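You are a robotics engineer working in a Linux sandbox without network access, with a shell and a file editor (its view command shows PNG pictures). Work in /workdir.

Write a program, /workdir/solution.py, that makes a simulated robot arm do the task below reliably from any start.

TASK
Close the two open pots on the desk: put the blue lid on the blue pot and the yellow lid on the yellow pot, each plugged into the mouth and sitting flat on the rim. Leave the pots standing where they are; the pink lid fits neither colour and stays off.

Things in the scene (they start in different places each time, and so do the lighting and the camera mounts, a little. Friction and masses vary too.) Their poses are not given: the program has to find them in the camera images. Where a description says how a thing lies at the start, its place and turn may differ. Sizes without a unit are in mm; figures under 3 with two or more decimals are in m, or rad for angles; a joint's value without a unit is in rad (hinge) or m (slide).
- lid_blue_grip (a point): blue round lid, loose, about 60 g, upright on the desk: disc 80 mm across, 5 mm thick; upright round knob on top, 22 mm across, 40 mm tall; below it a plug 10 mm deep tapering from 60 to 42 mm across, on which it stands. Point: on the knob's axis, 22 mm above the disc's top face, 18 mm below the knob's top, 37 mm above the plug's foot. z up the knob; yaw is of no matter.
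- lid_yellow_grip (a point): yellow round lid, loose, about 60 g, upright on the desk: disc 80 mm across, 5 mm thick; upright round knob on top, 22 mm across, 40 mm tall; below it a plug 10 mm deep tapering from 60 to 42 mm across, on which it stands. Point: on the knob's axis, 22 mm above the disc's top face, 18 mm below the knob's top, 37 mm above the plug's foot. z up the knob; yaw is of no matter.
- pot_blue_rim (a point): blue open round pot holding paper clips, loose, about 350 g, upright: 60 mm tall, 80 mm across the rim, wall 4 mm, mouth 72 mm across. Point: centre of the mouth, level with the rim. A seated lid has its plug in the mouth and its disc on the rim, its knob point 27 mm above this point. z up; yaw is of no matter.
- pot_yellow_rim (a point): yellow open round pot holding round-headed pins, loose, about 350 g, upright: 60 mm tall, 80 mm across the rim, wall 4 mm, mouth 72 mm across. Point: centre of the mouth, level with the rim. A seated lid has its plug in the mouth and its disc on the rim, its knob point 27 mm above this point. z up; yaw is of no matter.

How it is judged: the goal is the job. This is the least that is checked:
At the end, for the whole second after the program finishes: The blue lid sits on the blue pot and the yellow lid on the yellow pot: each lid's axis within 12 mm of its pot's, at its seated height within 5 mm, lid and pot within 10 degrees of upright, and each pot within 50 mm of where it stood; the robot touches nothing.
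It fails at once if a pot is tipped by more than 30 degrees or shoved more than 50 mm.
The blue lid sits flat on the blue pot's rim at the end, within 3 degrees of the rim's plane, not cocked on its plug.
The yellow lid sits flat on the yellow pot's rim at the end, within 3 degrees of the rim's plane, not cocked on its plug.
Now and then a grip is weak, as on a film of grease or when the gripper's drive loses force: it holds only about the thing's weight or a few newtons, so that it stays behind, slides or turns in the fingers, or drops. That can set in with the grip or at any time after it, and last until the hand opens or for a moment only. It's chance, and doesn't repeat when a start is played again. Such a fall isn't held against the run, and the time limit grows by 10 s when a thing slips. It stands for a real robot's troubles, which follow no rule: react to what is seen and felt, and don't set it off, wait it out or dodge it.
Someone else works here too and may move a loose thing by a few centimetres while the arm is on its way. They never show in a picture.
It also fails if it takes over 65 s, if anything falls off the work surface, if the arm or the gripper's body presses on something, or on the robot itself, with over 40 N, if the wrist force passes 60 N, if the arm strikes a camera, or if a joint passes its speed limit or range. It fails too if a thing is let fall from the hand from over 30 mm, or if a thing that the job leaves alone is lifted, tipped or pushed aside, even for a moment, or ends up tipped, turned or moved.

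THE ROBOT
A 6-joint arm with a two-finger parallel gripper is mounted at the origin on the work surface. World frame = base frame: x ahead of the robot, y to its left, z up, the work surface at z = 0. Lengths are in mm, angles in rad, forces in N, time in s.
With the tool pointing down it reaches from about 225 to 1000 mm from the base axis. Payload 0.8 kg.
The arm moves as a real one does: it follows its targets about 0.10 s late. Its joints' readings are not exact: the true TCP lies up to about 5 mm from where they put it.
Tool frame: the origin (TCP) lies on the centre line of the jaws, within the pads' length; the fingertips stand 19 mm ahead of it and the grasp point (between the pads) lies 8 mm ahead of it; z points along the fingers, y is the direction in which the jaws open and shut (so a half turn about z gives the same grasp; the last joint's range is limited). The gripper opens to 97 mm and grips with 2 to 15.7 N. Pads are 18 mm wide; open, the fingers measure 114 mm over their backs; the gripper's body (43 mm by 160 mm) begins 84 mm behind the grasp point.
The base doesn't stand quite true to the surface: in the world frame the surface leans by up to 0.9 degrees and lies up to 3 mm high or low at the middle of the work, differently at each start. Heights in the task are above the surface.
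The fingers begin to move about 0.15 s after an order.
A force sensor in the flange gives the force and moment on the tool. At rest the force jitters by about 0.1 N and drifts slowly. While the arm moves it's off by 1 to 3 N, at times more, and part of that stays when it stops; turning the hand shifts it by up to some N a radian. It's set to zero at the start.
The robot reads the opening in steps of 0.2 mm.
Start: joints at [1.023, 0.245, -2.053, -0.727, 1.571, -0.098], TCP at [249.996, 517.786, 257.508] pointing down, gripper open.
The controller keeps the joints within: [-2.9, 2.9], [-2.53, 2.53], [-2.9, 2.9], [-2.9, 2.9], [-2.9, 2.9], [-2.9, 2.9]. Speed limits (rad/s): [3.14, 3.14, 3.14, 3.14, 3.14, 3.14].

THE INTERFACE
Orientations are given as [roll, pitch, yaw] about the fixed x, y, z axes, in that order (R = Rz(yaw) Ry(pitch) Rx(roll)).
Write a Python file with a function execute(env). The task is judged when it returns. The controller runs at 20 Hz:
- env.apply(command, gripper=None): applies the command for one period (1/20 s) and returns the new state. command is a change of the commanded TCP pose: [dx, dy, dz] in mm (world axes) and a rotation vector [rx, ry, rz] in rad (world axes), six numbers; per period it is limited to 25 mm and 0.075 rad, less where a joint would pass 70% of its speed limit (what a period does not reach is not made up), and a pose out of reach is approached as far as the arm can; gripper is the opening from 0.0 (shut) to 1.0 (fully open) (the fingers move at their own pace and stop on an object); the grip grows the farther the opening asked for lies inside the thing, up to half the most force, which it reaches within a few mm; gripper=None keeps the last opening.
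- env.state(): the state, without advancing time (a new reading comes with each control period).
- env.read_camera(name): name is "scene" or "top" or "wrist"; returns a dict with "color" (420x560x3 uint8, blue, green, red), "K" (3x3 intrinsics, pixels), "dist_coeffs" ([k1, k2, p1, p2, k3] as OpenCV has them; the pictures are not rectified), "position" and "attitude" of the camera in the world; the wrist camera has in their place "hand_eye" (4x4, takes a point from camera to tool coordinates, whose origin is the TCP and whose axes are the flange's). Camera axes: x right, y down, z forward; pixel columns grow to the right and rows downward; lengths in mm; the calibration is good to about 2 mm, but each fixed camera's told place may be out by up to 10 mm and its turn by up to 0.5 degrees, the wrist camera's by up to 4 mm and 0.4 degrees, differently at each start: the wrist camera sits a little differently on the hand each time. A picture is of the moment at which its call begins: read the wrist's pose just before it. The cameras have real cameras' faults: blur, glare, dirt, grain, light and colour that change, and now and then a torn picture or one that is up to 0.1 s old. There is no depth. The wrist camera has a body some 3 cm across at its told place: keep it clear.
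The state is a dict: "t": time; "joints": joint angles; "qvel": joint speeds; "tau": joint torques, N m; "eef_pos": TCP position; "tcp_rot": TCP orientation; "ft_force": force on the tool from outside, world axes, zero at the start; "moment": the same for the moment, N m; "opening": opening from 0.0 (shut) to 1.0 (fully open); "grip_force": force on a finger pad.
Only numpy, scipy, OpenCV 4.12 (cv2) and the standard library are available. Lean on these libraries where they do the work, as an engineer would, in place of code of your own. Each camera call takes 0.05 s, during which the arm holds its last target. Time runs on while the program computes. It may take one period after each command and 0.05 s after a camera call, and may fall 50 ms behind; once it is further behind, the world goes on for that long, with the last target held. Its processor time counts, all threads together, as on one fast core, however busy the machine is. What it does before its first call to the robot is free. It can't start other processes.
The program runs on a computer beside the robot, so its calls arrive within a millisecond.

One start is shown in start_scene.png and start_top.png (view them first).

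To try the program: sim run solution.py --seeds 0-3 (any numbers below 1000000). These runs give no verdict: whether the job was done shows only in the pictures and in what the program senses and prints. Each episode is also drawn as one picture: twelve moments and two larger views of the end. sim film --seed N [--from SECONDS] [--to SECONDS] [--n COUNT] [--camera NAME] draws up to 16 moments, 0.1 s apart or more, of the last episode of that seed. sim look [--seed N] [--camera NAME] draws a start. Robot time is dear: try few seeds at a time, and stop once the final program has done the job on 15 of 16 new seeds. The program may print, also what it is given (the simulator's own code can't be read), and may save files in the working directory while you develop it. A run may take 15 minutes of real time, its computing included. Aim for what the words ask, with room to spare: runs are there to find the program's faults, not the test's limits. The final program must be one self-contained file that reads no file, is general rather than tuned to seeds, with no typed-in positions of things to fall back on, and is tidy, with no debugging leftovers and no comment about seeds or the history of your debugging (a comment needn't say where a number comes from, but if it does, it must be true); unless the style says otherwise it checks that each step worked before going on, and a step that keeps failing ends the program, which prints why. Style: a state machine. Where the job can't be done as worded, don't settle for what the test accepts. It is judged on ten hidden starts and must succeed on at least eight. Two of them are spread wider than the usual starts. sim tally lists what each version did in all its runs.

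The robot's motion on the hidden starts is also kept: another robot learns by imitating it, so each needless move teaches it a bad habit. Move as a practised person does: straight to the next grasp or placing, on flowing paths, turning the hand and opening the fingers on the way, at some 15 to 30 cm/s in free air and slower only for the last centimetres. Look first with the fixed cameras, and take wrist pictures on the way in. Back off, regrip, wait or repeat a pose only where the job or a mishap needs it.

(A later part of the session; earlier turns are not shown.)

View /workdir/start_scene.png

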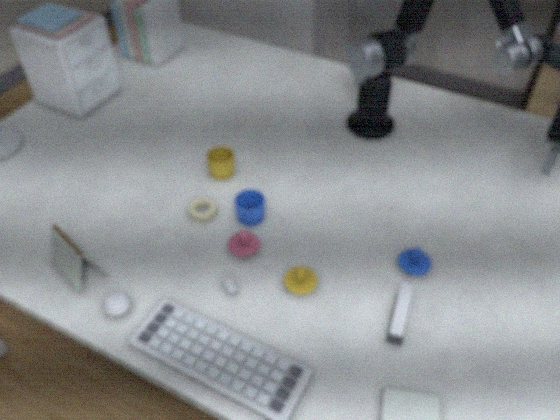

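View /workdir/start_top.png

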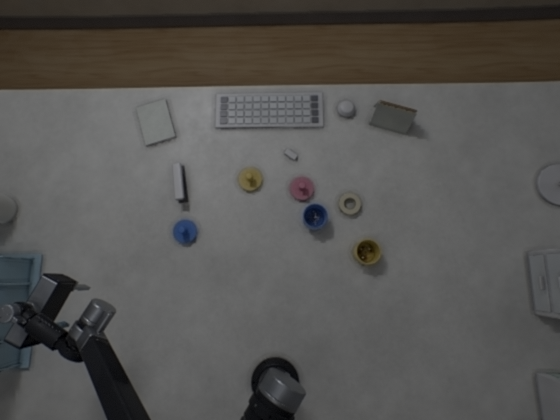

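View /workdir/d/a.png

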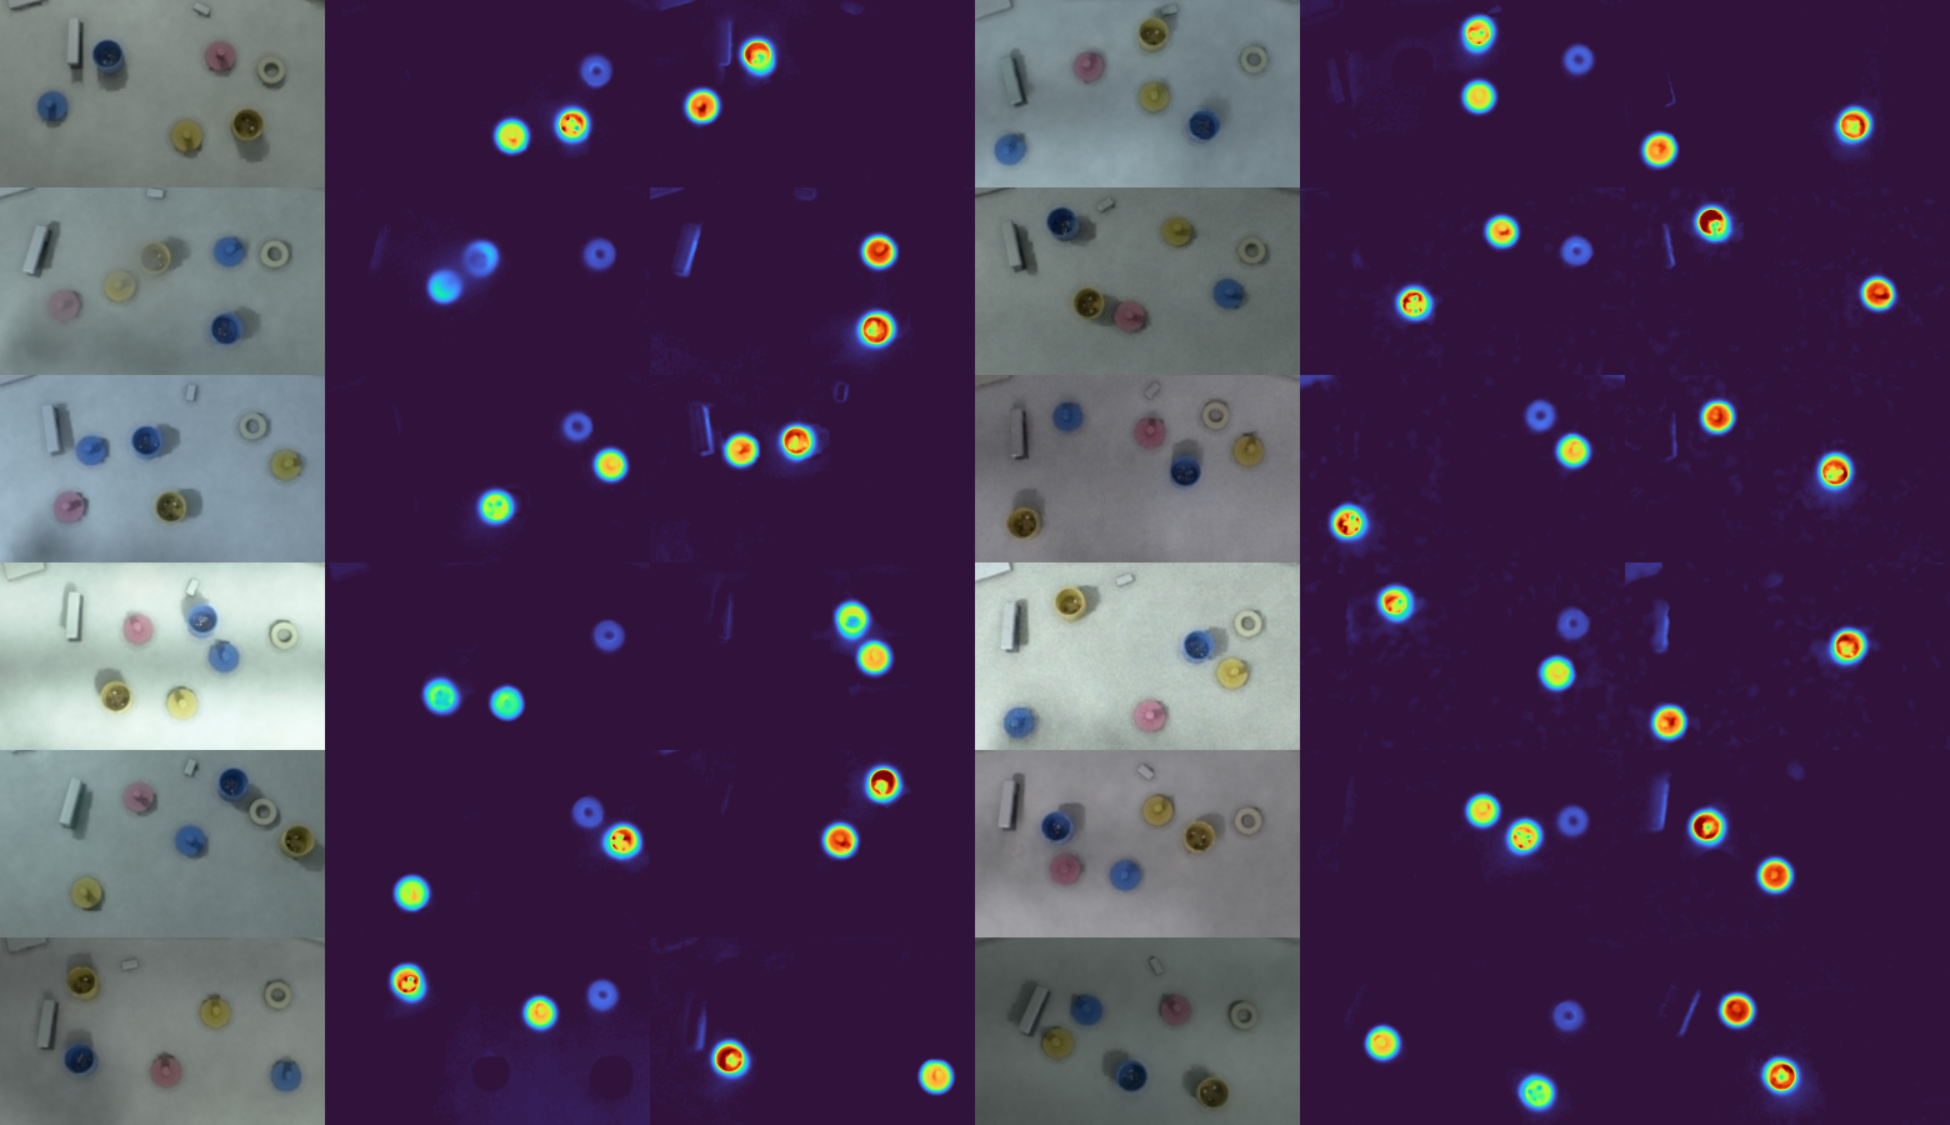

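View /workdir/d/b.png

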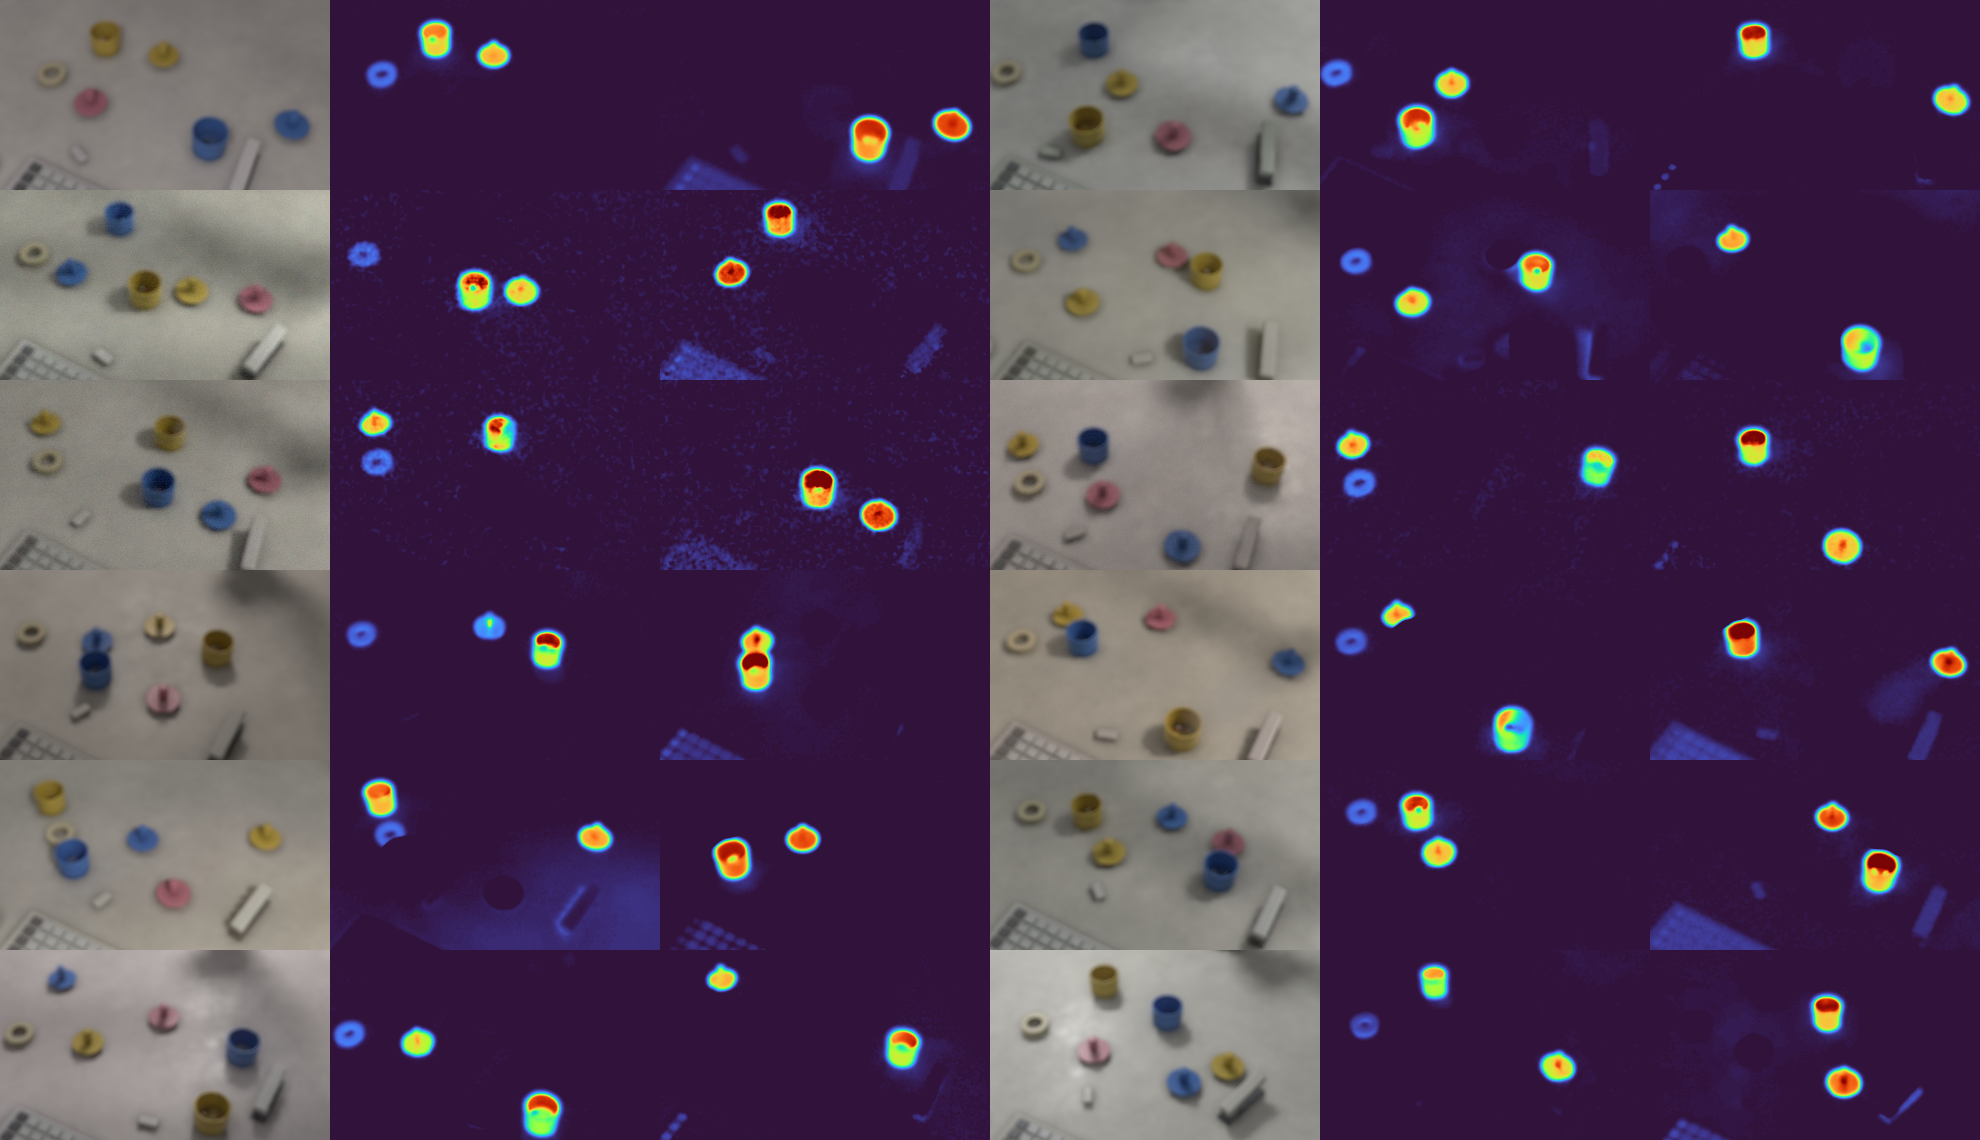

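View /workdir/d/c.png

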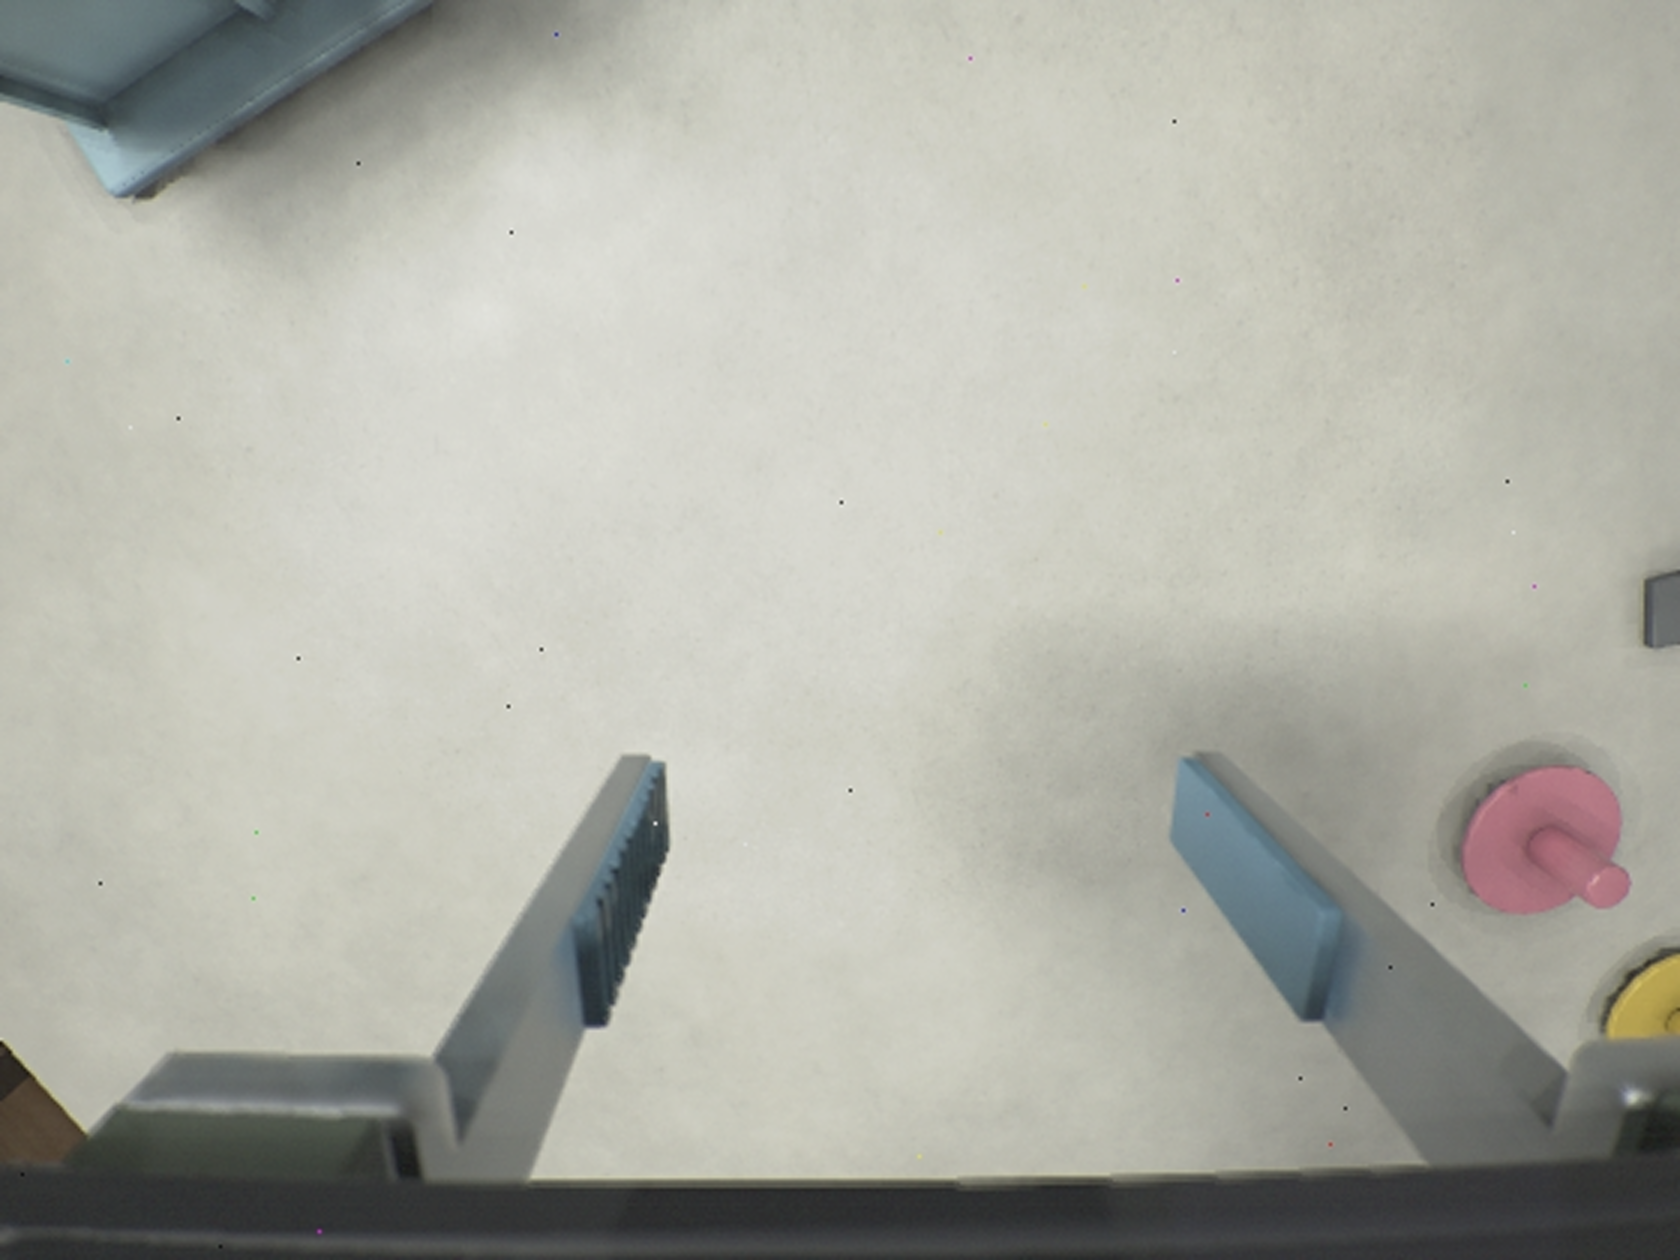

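```bash
cd /workdir; cat > vision.py <<'E'
"""Put the blue and the yellow lid on their pots.

The fixed cameras give the rough layout.  On the way in, the wrist camera fits the known
shapes to their coloured outlines; the flange force tells when a lid has landed.
Lengths are in mm, angles in rad, forces in N, times in s.
"""
from collections import deque
from dataclasses import dataclass, field
from itertools import permutations, product

import cv2
import numpy as np
from scipy.optimize import least_squares
from scipy.spatial import cKDTree
from scipy.spatial.transform import Rotation

cv2.setNumThreads(1)

COLOURS = ("blue", "yellow")
UP = np.array([0.0, 0.0, 1.0])

# Shapes are stacks of cylinders (radius, bottom, top) about a reference point:
# the grip point of a lid, the centre of a pot's mouth.
LID = ((40.0, -27.0, -22.0), (11.0, -22.0, 18.0))
POT = ((40.0, -60.0, 0.0),)
RADIUS = 40.0
LID_HEIGHT = 37.0       # grip point above the plug's foot
POT_HEIGHT = 60.0
SEATED = 27.0           # grip point of a seated lid above the rim
KNOB_TOP = 18.0         # above the grip point
KNOB_WIDTH = 22.0

FULL_OPENING = 97.0
FINGERTIP = 19.0        # ahead of the TCP


# ---------------------------------------------------------------- perception

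def tilted(tilt):
    """Rotation matrix of a tilt, given as a horizontal rotation vector."""
    return cv2.Rodrigues(np.array([tilt[0], tilt[1], 0.0]))[0]


def tilt_of(axis):
    """The tilt that takes the vertical to a unit vector."""
    return np.array([-axis[1], axis[0]]) / np.sinc(np.arccos(np.clip(axis[2], -1, 1)) / np.pi)


def surface_points(shape, pose, grow=0.0):
    """For each cylinder of a shape at pose (x, y, z, tilt), points around its two ends."""
    angle = np.linspace(0, 2 * np.pi, 32, endpoint=False)
    ring = np.c_[np.cos(angle), np.sin(angle), np.zeros_like(angle)]
    return [np.vstack([ring * (r + grow) + UP * z for z in (low, high)]) @ tilted(pose[3:]).T
            + pose[:3] for r, low, high in shape]


def upright(point):
    return np.r_[point, 0.0, 0.0]


class View:
    """One picture and the pose of the camera that took it."""

    def __init__(self, shot, hand=None):
        self.K, self.dist = np.asarray(shot["K"]), np.asarray(shot["dist_coeffs"])
        if hand is None:
            self.R = Rotation.from_euler("xyz", shot["attitude"]).as_matrix()
            self.origin = np.asarray(shot["position"])
        else:
            hand_eye = np.asarray(shot["hand_eye"])
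            self.R = hand.R @ hand_eye[:3, :3]
            self.origin = hand.R @ hand_eye[:3, 3] + hand.position
        self.hand = hand
        image = cv2.GaussianBlur(shot["color"], (0, 0), 0.8).astype(np.float32)
        self.size = image.shape[:2]
        # The desk fills most of the picture and is taken as neutral grey.
        sample = image[self.size[0] // 5:-self.size[0] // 5:6, ::6].reshape(-1, 3) + 1
        cast = np.median(sample / sample.mean(axis=1, keepdims=True), axis=0)
        self.blue, self.green, self.red = cv2.split(image / cast)

    def colour_maps(self, colour):
        """How much of a colour each pixel has: as a ratio, which shade leaves alone, and
        as a difference, which is linear across a blurred edge."""
        if colour == "blue":
            amount = np.minimum(self.blue - self.red, 2 * (self.blue - self.green))
            return amount / (self.blue + 8), amount
        weaker = np.minimum(self.red, self.green)
        return (weaker - self.blue) / (weaker + 8), weaker - self.blue

    def project(self, points):
        local = (np.reshape(points, (-1, 3)) - self.origin) @ self.R
        local[:, 2] = np.maximum(local[:, 2], 1.0)
        local[:, :2] = np.clip(local[:, :2] / local[:, 2:], -2, 2) * local[:, 2:]
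        return cv2.projectPoints(local, np.zeros(3), np.zeros(3), self.K, self.dist)[0][:, 0]

    def rays(self, pixels):
        flat = cv2.undistortPoints(np.reshape(pixels, (-1, 1, 2)).astype(float), self.K, self.dist)
        return np.c_[flat[:, 0], np.ones(len(flat))] @ self.R.T

    def at_height(self, rays, z):
        return self.origin + rays * ((z - self.origin[2]) / rays[:, 2])[:, None]

    def silhouette(self, bodies):
        """Mask of convex bodies, each given by points on it."""
        mask = np.zeros(self.size, np.uint8)
        for points in bodies:
            hull = cv2.convexHull(np.round(self.project(points) * 8).astype(np.int32))
            cv2.fillConvexPoly(mask, hull, 1, shift=3)
        return mask


def round_spots(top, colour, count):
    """The lid-sized spots of a colour that stand out most in the top picture, within the
    arm's reach, each as (contrast, ray, brightness of its middle against the desk)."""
    ratio = np.clip(top.colour_maps(colour)[0], 0, 0.5)
    radius = RADIUS * top.K[0, 0] / top.origin[2]
    span = int(1.5 * radius)
    distance = np.hypot(*np.mgrid[-span:span + 1, -span:span + 1]) / radius
    core, disc, ring = (m.astype(np.float32) / m.sum() for m in (
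        distance < 0.7, distance < 1, (distance > 1.15) & (distance < 1.5)))
    contrast = cv2.filter2D(ratio, -1, disc - ring)
    grey = np.maximum(top.blue, top.red)
    spots = []
    for _ in range(40):
        _, peak, _, (u, v) = cv2.minMaxLoc(contrast)
        if len(spots) == count or peak < 0.03:
            break
        cv2.circle(contrast, (u, v), int(1.6 * radius), 0, -1)
        ray = top.rays([u, v])
        x, y, _ = top.at_height(ray, 0.0)[0]
        if x > 0 and 200 < np.hypot(x, y) < 1000:
            patch = cv2.getRectSubPix(grey, core.shape, (u, v))
            spots.append((peak, ray, (patch * core).sum() / (patch * ring).sum()))
    return spots


def likeness(view, ratio, shape, point, slack=7):
    """How well, and how strongly coloured, a shape shows near a point in a fixed view."""
    mask = view.silhouette(surface_points(shape, upright(point)))
    x, y, w, h = cv2.boundingRect(mask)
    if w == 0:
        return 0.0, 0.0
    centre, size = (x + w // 2, y + h // 2), (w // 2 * 2 + 11, h // 2 * 2 + 11)
    template = cv2.GaussianBlur(cv2.getRectSubPix(mask.astype(np.float32), size, centre), (0, 0), 1.5)
    patch = cv2.getRectSubPix(ratio, (size[0] + 2 * slack, size[1] + 2 * slack), centre)
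    match = cv2.matchTemplate(patch, template, cv2.TM_CCOEFF_NORMED).max()
    strength = cv2.matchTemplate(patch, template, cv2.TM_CCORR).max() / template.sum()
    return float(match), float(strength)


def find_pair(top, scene, colour):
    """Grip point of the lid and rim point of the pot of one colour, or None.

    The top view gives the places.  Which is which shows in the scene view's silhouettes
    and in the pot's dark inside."""
    ratio = np.clip(scene.colour_maps(colour)[0], 0, 0.5)
    options = []
    for contrast, ray, brightness in round_spots(top, colour, 4):
        lid = top.at_height(ray, LID_HEIGHT + LID[0][2])[0] - UP * LID[0][2]
        pot = top.at_height(ray, 0.75 * POT_HEIGHT)[0] + UP * 0.25 * POT_HEIGHT
        as_lid, as_pot = likeness(scene, ratio, LID, lid), likeness(scene, ratio, POT, pot)
        strength = contrast + max(as_lid[1], as_pot[1])
        options.append((lid, pot, as_lid[0], as_pot[0] - 0.5 * brightness, strength))
    pairs = [(a[2] + b[3] + 2 * (a[4] + b[4]), a[0], b[1])
             for a, b in permutations(options, 2) if min(a[4], b[4]) > 0.3]
    return max(pairs, key=lambda pair: pair[0])[1:] if pairs else None


def hand_bodies(hand, grow=4.0):
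    """Boxes around the fingers and the gripper's body, as corner points in the world."""
    half = hand.opening / 2
    boxes = [((-21.5, 21.5), (-80, 80), (-85, -76))]
    for side in (-1, 1):
        boxes.append(((-9 - grow, 9 + grow), (side * (half - grow), side * (half + 8.5 + grow)),
                      (-76, FINGERTIP + grow / 2)))
    return [np.array(list(product(*box))) @ hand.R.T + hand.position for box in boxes]


class Outline:
    """The edge of one colour in a wrist view, as rays, without what the hand hides."""

    def __init__(self, view, colour):
        self.view = view
        ratio, amount = view.colour_maps(colour)
        mask = cv2.morphologyEx((ratio > 0.2).astype(np.uint8), cv2.MORPH_OPEN, np.ones((3, 3)))
        self.mask = mask
        self.hidden = view.silhouette(hand_bodies(view.hand))
        cv2.rectangle(self.hidden, (0, 0), (view.size[1] - 1, view.size[0] - 1), 1, 10)
        rows = [np.empty((0, 4))]
        for contour in cv2.findContours(mask, cv2.RETR_EXTERNAL, cv2.CHAIN_APPROX_NONE)[0]:
            if len(contour) > 40:
                points = contour[:, 0].astype(float)
                along = np.roll(points, -4, axis=0) - np.roll(points, 4, axis=0)
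                along /= np.linalg.norm(along, axis=1, keepdims=True) + 1e-9
                rows.append(np.c_[points, -along[:, 1], along[:, 0]][::2])
        rows = np.vstack(rows)
        rows = rows[self.hidden[rows[:, 1].astype(int), rows[:, 0].astype(int)] == 0]
        self.pixels, self.rays, self.outer_rays = np.empty((0, 2)), np.empty((0, 3)), np.empty((0, 3))
        if len(rows):
            self._refine(rows[:, :2], rows[:, 2:], amount)

    def _refine(self, pixels, normals, amount):
        """Move each edge point along its outward normal to where the colour falls fastest."""
        steps = np.arange(-5.0, 4.1, 0.5)
        line = (pixels[:, None] + normals[:, None] * steps[:, None]).astype(np.float32)
        profile = cv2.remap(np.maximum(amount, 0), line, None, cv2.INTER_LINEAR)
        fall = -np.diff(profile, axis=1)
        weight = np.maximum(fall - 0.5 * fall.max(axis=1, keepdims=True), 0) + 1e-9
        shift = weight @ (steps[:-1] + 0.25) / weight.sum(axis=1)
        self.pixels = pixels + normals * shift[:, None]
        self.rays = self.view.rays(self.pixels)
        self.outer_rays = self.view.rays(self.pixels + normals)

    def clear_of(self, bodies):
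        """Which edge points lie outside the silhouette of some bodies."""
        if not bodies:
            return np.ones(len(self.rays), bool)
        u, v = np.clip(self.pixels, 0, np.array(self.view.size[::-1]) - 1).astype(int).T
        return self.view.silhouette(bodies)[v, u] == 0

    def gaps(self, shape, pose, rays=None):
        """How far outside a shape each ray passes; zero on its silhouette."""
        R = tilted(pose[3:])
        origin = (self.view.origin - pose[:3]) @ R
        rays = (self.rays if rays is None else rays) @ R
        slope = rays[:, :2] / rays[:, 2:]
        nearest = origin[2] - slope @ origin[:2] / ((slope ** 2).sum(axis=1) + 1e-12)
        return np.min([np.linalg.norm(
            origin[:2] + slope * (np.clip(nearest, low, high) - origin[2])[:, None], axis=1) - r
            for r, low, high in shape], axis=0)

    def vote(self, shape, point, reach, usable):
        """Where, within reach of a point, most edge points put the axis of an upright shape."""
        radius, low, high = shape[0]
        view, rays = self.view, self.rays[usable]
        near = view.at_height(rays, point[2] + high)[:, :2]
        outward = view.at_height(self.outer_rays[usable], point[2] + high)[:, :2] - near
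        outward /= np.linalg.norm(outward, axis=1, keepdims=True) + 1e-9
        facing = ((view.origin[:2] - near) * outward).sum(axis=1) > 0
        votes = view.at_height(rays, point[2] + np.where(facing, low, high))[:, :2] - radius * outward
        votes = votes[np.linalg.norm(votes - point[:2], axis=1) < reach]
        if len(votes) < 15:
            return None
        groups = cKDTree(votes).query_ball_point(votes, 7.0)
        return np.r_[votes[max(groups, key=len)].mean(axis=0), point[2]]

    def fit(self, shape, pose, spread, usable, gates=(8.0, 2.5)):
        """Fit a shape to the edge points near it.  spread is how far each of the pose's five
        numbers may be out (zero: fixed).  Returns the pose and the arc, in degrees, of the
        shape's round edge that is borne out."""
        spread = np.asarray(spread, float)
        free, start, change = spread > 0, np.array(pose, float), np.zeros(np.count_nonzero(spread))

        def changed(change):
            result = start.copy()
            result[free] += change * spread[free]
            return result

        for gate in gates:
            gaps = self.gaps(shape, changed(change))
            outward = self.gaps(shape, changed(change), self.outer_rays) > gaps
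            rays = self.rays[usable & outward & (np.abs(gaps) < gate)]
            if len(rays) < 15:
                return start, 0.0
            rays = rays[::1 + len(rays) // 150]
            change = least_squares(lambda c: np.r_[self.gaps(shape, changed(c), rays), c], change,
                                   loss="soft_l1", f_scale=gate / 5, max_nfev=8, ftol=1e-3).x
        pose = changed(change)
        rays = self.rays[usable & (np.abs(self.gaps(shape, pose)) < 1.0)]
        around = self.view.at_height(rays, pose[2] + np.mean(shape[0][1:])) - pose[:3]
        sectors = np.bincount((np.degrees(np.arctan2(around[:, 1], around[:, 0])) % 360 // 10).astype(int))
        return pose, 10.0 * np.count_nonzero(sectors >= 2)

    def locate(self, shape, point, reach, height_spread, ignore=()):
        """Find an upright shape within reach of a point: (its point, arc) or None."""
        usable = self.clear_of(ignore)
        guess = self.vote(shape, point, reach, usable)
        if guess is None:
            return None
        pose, arc = self.fit(shape, upright(guess), (20, 20, height_spread, 0, 0), usable)
        return pose[:3], arc


@dataclass
class Hand:
    """The measured pose of the tool and its opening."""
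    position: np.ndarray
    R: np.ndarray
    opening: float

    @classmethod
    def of(cls, state):
        return cls(np.array(state["eef_pos"]), Rotation.from_euler("xyz", state["tcp_rot"]).as_matrix(),
                   state["opening"] * FULL_OPENING)

E
cat > t1.py <<'E'
from vision import *
import pickle,glob,time
P=[pickle.load(open(f,'rb')) for f in sorted(glob.glob('d/p*.pkl'))]
np.set_printoptions(precision=1,suppress=True)
for p in P:
    t=time.time()
    top,sc=View(p['top'][0]),View(p['scene'][0])
    r=[find_pair(top,sc,c) for c in COLOURS]
    print(r,round(time.time()-t,3))
    for c in COLOURS:
        ratio=np.clip(sc.colour_maps(c)[0],0,.5)
        for con,ray,b in round_spots(top,c,4):
            lid = top.at_height(ray, 15)[0]+UP*22; pot=top.at_height(ray,45)[0]+UP*15
            print('   ',c,lid[:2],'con %.2f br %.2f lid %.2f %.2f pot %.2f %.2f'%(con,b,*likeness(sc,ratio,LID,lid),*likeness(sc,ratio,POT,pot)))
E
python3 t1.py
```

```text
[(array([500.9, 307.4,  37. ]), array([635.8, 164. ,  60. ])), (array([432. , -47.4,  37. ]), array([ 461.7, -201.3,   60. ]))] 0.062
    blue [500.9 307.4] con 0.41 br 0.90 lid 0.99 0.43 pot 0.73 0.28
    blue [644.2 169.5] con 0.36 br 0.52 lid 0.74 0.44 pot 0.96 0.41
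    blue [ 72.8 803.4] con 0.09 br 1.18 lid 0.00 0.00 pot 0.00 0.00
    blue [363.3 810.4] con 0.08 br 0.91 lid 0.00 0.00 pot 0.00 0.00
    yellow [ 465.7 -205.1] con 0.35 br 0.56 lid 0.79 0.43 pot 0.94 0.37
    yellow [432.  -47.4] con 0.35 br 0.96 lid 0.97 0.37 pot 0.69 0.23
    yellow [ 613.9 -264.2] con 0.07 br 0.84 lid 0.94 0.09 pot 0.70 0.06
[(array([ 628. , -183.6,   37. ]), array([ 421.6, -168.2,   60. ])), (array([537.6, 106.4,  37. ]), array([609.7,   3.5,  60. ]))] 0.041
    blue [ 628.  -183.6] con 0.42 br 1.03 lid 0.99 0.42 pot 0.73 0.28
    blue [ 423.6 -171.3] con 0.38 br 0.70 lid 0.74 0.46 pot 0.97 0.41
    blue [ 72.8 826.7] con 0.09 br 0.72 lid 0.00 0.00 pot 0.00 0.00
    blue [378.3 819.3] con 0.08 br 0.91 lid 0.00 0.00 pot 0.00 0.00
    yellow [537.6 106.4] con 0.16 br 1.03 lid 0.98 0.38 pot 0.72 0.25
    yellow [616.6   4.7] con 0.10 br 0.92 lid 0.59 0.35 pot 0.93 0.36
    yellow [ 620.  -302.5] con 0.07 br 0.93 lid 0.95 0.09 pot 0.71 0.06
[(array([589.6, 182.1,  37. ]), array([603.6,  31.6,  60. ])), (array([ 540.1, -328.5,   37. ]), array([434.3, -26.7,  60. ]))] 0.044
    blue [589.6 182.1] con 0.40 br 0.92 lid 0.99 0.43 pot 0.74 0.29
    blue [610.5  33.2] con 0.38 br 0.65 lid 0.77 0.46 pot 0.96 0.41
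    blue [ 71.8 822.7] con 0.06 br 0.75 lid 0.00 0.00 pot 0.00 0.00
    blue [367.7 816.7] con 0.06 br 0.87 lid 0.00 0.00 pot 0.00 0.00
    yellow [ 540.1 -328.5] con 0.35 br 0.97 lid 0.97 0.37 pot 0.68 0.23
    yellow [436.9 -26.7] con 0.30 br 0.65 lid 0.76 0.39 pot 0.91 0.33
    yellow [ 646.7 -244. ] con 0.07 br 0.89 lid 0.93 0.10 pot 0.66 0.09
    yellow [281.  751.9] con 0.05 br 2.56 lid 0.00 0.00 pot 0.00 0.00
[(array([ 532.6, -147.4,   37. ]), array([631.6, -87.5,  60. ])), (array([413.4, -33.2,  37. ]), array([431.3, 137.3,  60. ]))] 0.044
    blue [ 532.6 -147.4] con 0.38 br 0.93 lid 0.72 0.43 pot 0.53 0.33
    blue [639.5 -89. ] con 0.29 br 0.72 lid 0.69 0.44 pot 0.82 0.42
    blue [ 62.7 796.6] con 0.08 br 1.06 lid 0.00 0.00 pot 0.00 0.00
    blue [351.1 800.4] con 0.08 br 1.05 lid 0.00 0.00 pot 0.00 0.00
    yellow [413.4 -33.2] con 0.27 br 0.97 lid 0.92 0.17 pot 0.68 0.11
    yellow [434.1 141.4] con 0.25 br 0.69 lid 0.76 0.39 pot 0.90 0.33
    yellow [ 593.1 -307. ] con 0.07 br 0.89 lid 0.95 0.09 pot 0.71 0.06
    yellow [ 875.5 -446.4] con 0.04 br 0.99 lid 0.35 0.06 pot 0.48 0.05
[(array([536.3, -55.7,  37. ]), array([ 684.3, -164.5,   60. ])), (array([390.7, 213.6,  37. ]), array([ 534. , -333.9,   60. ]))] 0.042
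    blue [536.3 -55.7] con 0.42 br 1.02 lid 0.99 0.42 pot 0.71 0.27
    blue [ 693.3 -167.9] con 0.38 br 0.60 lid 0.77 0.47 pot 0.97 0.42
    blue [ 74.2 796.9] con 0.09 br 0.95 lid 0.00 0.00 pot 0.00 0.00
    blue [128.6 692. ] con 0.08 br 0.56 lid 0.00 0.00 pot 0.00 0.00
    yellow [ 539.3 -341.5] con 0.35 br 0.68 lid 0.80 0.45 pot 0.95 0.39
    yellow [390.7 213.6] con 0.33 br 1.02 lid 0.97 0.39 pot 0.69 0.25
    yellow [ 615.4 -248.7] con 0.07 br 0.99 lid 0.56 0.11 pot 0.29 0.19
[(array([ 427.7, -308.2,   37. ]), array([469.5, 229.1,  60. ])), (array([ 597.2, -125.5,   37. ]), array([673.3, 227.9,  60. ]))] 0.046
    blue [ 427.7 -308.2] con 0.40 br 0.93 lid 0.98 0.37 pot 0.71 0.23
    blue [473.  235.8] con 0.39 br 0.64 lid 0.65 0.37 pot 0.93 0.34
    blue [ 78.1 807. ] con 0.07 br 1.08 lid 0.00 0.00 pot 0.00 0.00
    blue [105.8 686.9] con 0.07 br 0.63 lid 0.00 0.00 pot 0.00 0.00
    yellow [682.  234.5] con 0.36 br 0.65 lid 0.65 0.35 pot 0.91 0.33
    yellow [ 597.2 -125.5] con 0.35 br 0.98 lid 0.98 0.35 pot 0.73 0.23
    yellow [ 646.7 -294.4] con 0.08 br 0.87 lid 0.95 0.10 pot 0.71 0.07
    yellow [ 29.2 497.5] con 0.07 br 0.32 lid 0.10 0.00 pot 0.16 0.00
[(array([402.4, 352. ,  37. ]), array([ 454.9, -156.9,   60. ])), (array([533.8, -30.6,  37. ]), array([699.8, -30.7,  60. ]))] 0.046
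    blue [402.4 352. ] con 0.41 br 0.92 lid 0.98 0.38 pot 0.71 0.24
    blue [ 458.  -160.3] con 0.39 br 0.59 lid 0.82 0.44 pot 0.93 0.37
    blue [ 72.1 867.5] con 0.06 br 0.92 lid 0.00 0.00 pot 0.00 0.00
    blue [355.8 824.8] con 0.06 br 1.00 lid 0.00 0.00 pot 0.00 0.00
    yellow [533.8 -30.6] con 0.35 br 0.97 lid 0.97 0.38 pot 0.69 0.24
    yellow [709. -31.] con 0.34 br 0.67 lid 0.86 0.43 pot 0.92 0.36
    yellow [ 630.5 -298.1] con 0.08 br 0.86 lid 0.94 0.10 pot 0.60 0.06
    yellow [ 889.8 -393.4] con 0.03 br 1.03 lid 0.24 0.03 pot 0.38 0.03
[(array([ 523.2, -246.4,   37. ]), array([703.3, 196.6,  60. ])), (array([ 693.4, -108.7,   37. ]), array([489.7, 118.9,  60. ]))] 0.051
    blue [ 523.2 -246.4] con 0.43 br 0.92 lid 0.97 0.38 pot 0.69 0.24
    blue [712.7 202.1] con 0.37 br 0.51 lid 0.66 0.33 pot 0.91 0.31
    blue [ 86.4 812.1] con 0.10 br 0.86 lid 0.00 0.00 pot 0.00 0.00
    blue [338.4 817.7] con 0.08 br 0.79 lid 0.00 0.00 pot 0.00 0.00
    yellow [ 693.4 -108.7] con 0.38 br 0.92 lid 0.97 0.37 pot 0.70 0.24
    yellow [493.8 122.5] con 0.37 br 0.56 lid 0.77 0.43 pot 0.93 0.37
    yellow [ 644.6 -313.2] con 0.09 br 0.86 lid 0.95 0.10 pot 0.69 0.06
    yellow [105.8 512.7] con 0.03 br 0.62 lid 0.14 0.01 pot 0.28 0.01
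[(array([687.7, 180.4,  37. ]), array([ 542.2, -132.9,   60. ])), (array([ 602.8, -301.4,   37. ]), array([401.4, 279. ,  60. ]))] 0.046
    blue [687.7 180.4] con 0.41 br 0.93 lid 0.99 0.41 pot 0.73 0.28
    blue [ 546.6 -135.2] con 0.39 br 0.61 lid 0.83 0.44 pot 0.94 0.37
    blue [ 57.6 809.2] con 0.08 br 0.95 lid 0.00 0.00 pot 0.00 0.00
    blue [ 11.  551.2] con 0.07 br 0.49 lid 0.21 0.00 pot 0.18 0.00
    yellow [402.3 287.1] con 0.36 br 0.61 lid 0.79 0.35 pot 0.90 0.29
    yellow [ 602.8 -301.4] con 0.35 br 0.96 lid 0.98 0.38 pot 0.71 0.24
    yellow [ 697.  -215.4] con 0.08 br 0.88 lid 0.93 0.10 pot 0.34 0.13
    yellow [ 895.1 -396.3] con 0.06 br 1.15 lid 0.42 0.06 pot 0.57 0.06
[(array([392.6, 315.8,  37. ]), array([ 579.8, -159.6,   60. ])), (array([ 509. , -246.4,   37. ]), array([703.9, 176.6,  60. ]))] 0.038
    blue [392.6 315.8] con 0.41 br 0.89 lid 0.99 0.42 pot 0.72 0.27
    blue [ 585.7 -163.2] con 0.39 br 0.70 lid 0.76 0.47 pot 0.95 0.40
    blue [ 80.9 809.3] con 0.10 br 0.77 lid 0.00 0.00 pot 0.00 0.00
    blue [373.2 808.4] con 0.10 br 0.89 lid 0.00 0.00 pot 0.00 0.00
    yellow [ 509.  -246.4] con 0.34 br 1.07 lid 0.89 0.32 pot 0.62 0.20
    yellow [712.9 181.4] con 0.34 br 0.70 lid 0.68 0.29 pot 0.87 0.27
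    yellow [ 640.8 -298.1] con 0.07 br 0.93 lid 0.95 0.08 pot 0.71 0.05
[(array([436.7,  21.6,  37. ]), array([558. , 203.2,  60. ])), (array([613. , -60.5,  37. ]), array([ 540.3, -168.8,   60. ]))] 0.047
    blue [436.7  21.6] con 0.43 br 1.03 lid 0.99 0.42 pot 0.73 0.27
    blue [562.7 209.3] con 0.39 br 0.66 lid 0.76 0.46 pot 0.96 0.41
    blue [ 66.8 846.8] con 0.10 br 0.77 lid 0.00 0.00 pot 0.00 0.00
    blue [374.4 816.9] con 0.09 br 1.01 lid 0.00 0.00 pot 0.00 0.00
    yellow [613.  -60.5] con 0.36 br 1.01 lid 0.98 0.39 pot 0.65 0.26
    yellow [ 544.5 -172. ] con 0.35 br 0.71 lid 0.80 0.42 pot 0.93 0.36
    yellow [ 588.2 -302.4] con 0.07 br 0.93 lid 0.96 0.09 pot 0.71 0.06
    yellow [ 891.5 -383. ] con 0.03 br 1.11 lid 0.40 0.03 pot 0.38 0.04
[(array([596.6, 119.6,  37. ]), array([425.9,  -1.2,  60. ])), (array([508. , 191.3,  37. ]), array([ 386.2, -208.7,   60. ]))] 0.047
    blue [596.6 119.6] con 0.43 br 0.97 lid 0.99 0.43 pot 0.71 0.28
    blue [427.6  -0.9] con 0.39 br 0.63 lid 0.80 0.45 pot 0.94 0.38
    blue [ 73.3 802.1] con 0.14 br 1.13 lid 0.00 0.00 pot 0.00 0.00
    blue [369.6 801.9] con 0.09 br 1.02 lid 0.00 0.00 pot 0.00 0.00
    yellow [508.  191.3] con 0.37 br 1.00 lid 0.98 0.37 pot 0.70 0.24
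    yellow [ 386.9 -213.6] con 0.28 br 0.62 lid 0.79 0.37 pot 0.90 0.30
    yellow [ 591.2 -297. ] con 0.06 br 0.86 lid 0.92 0.06 pot 0.67 0.04
```

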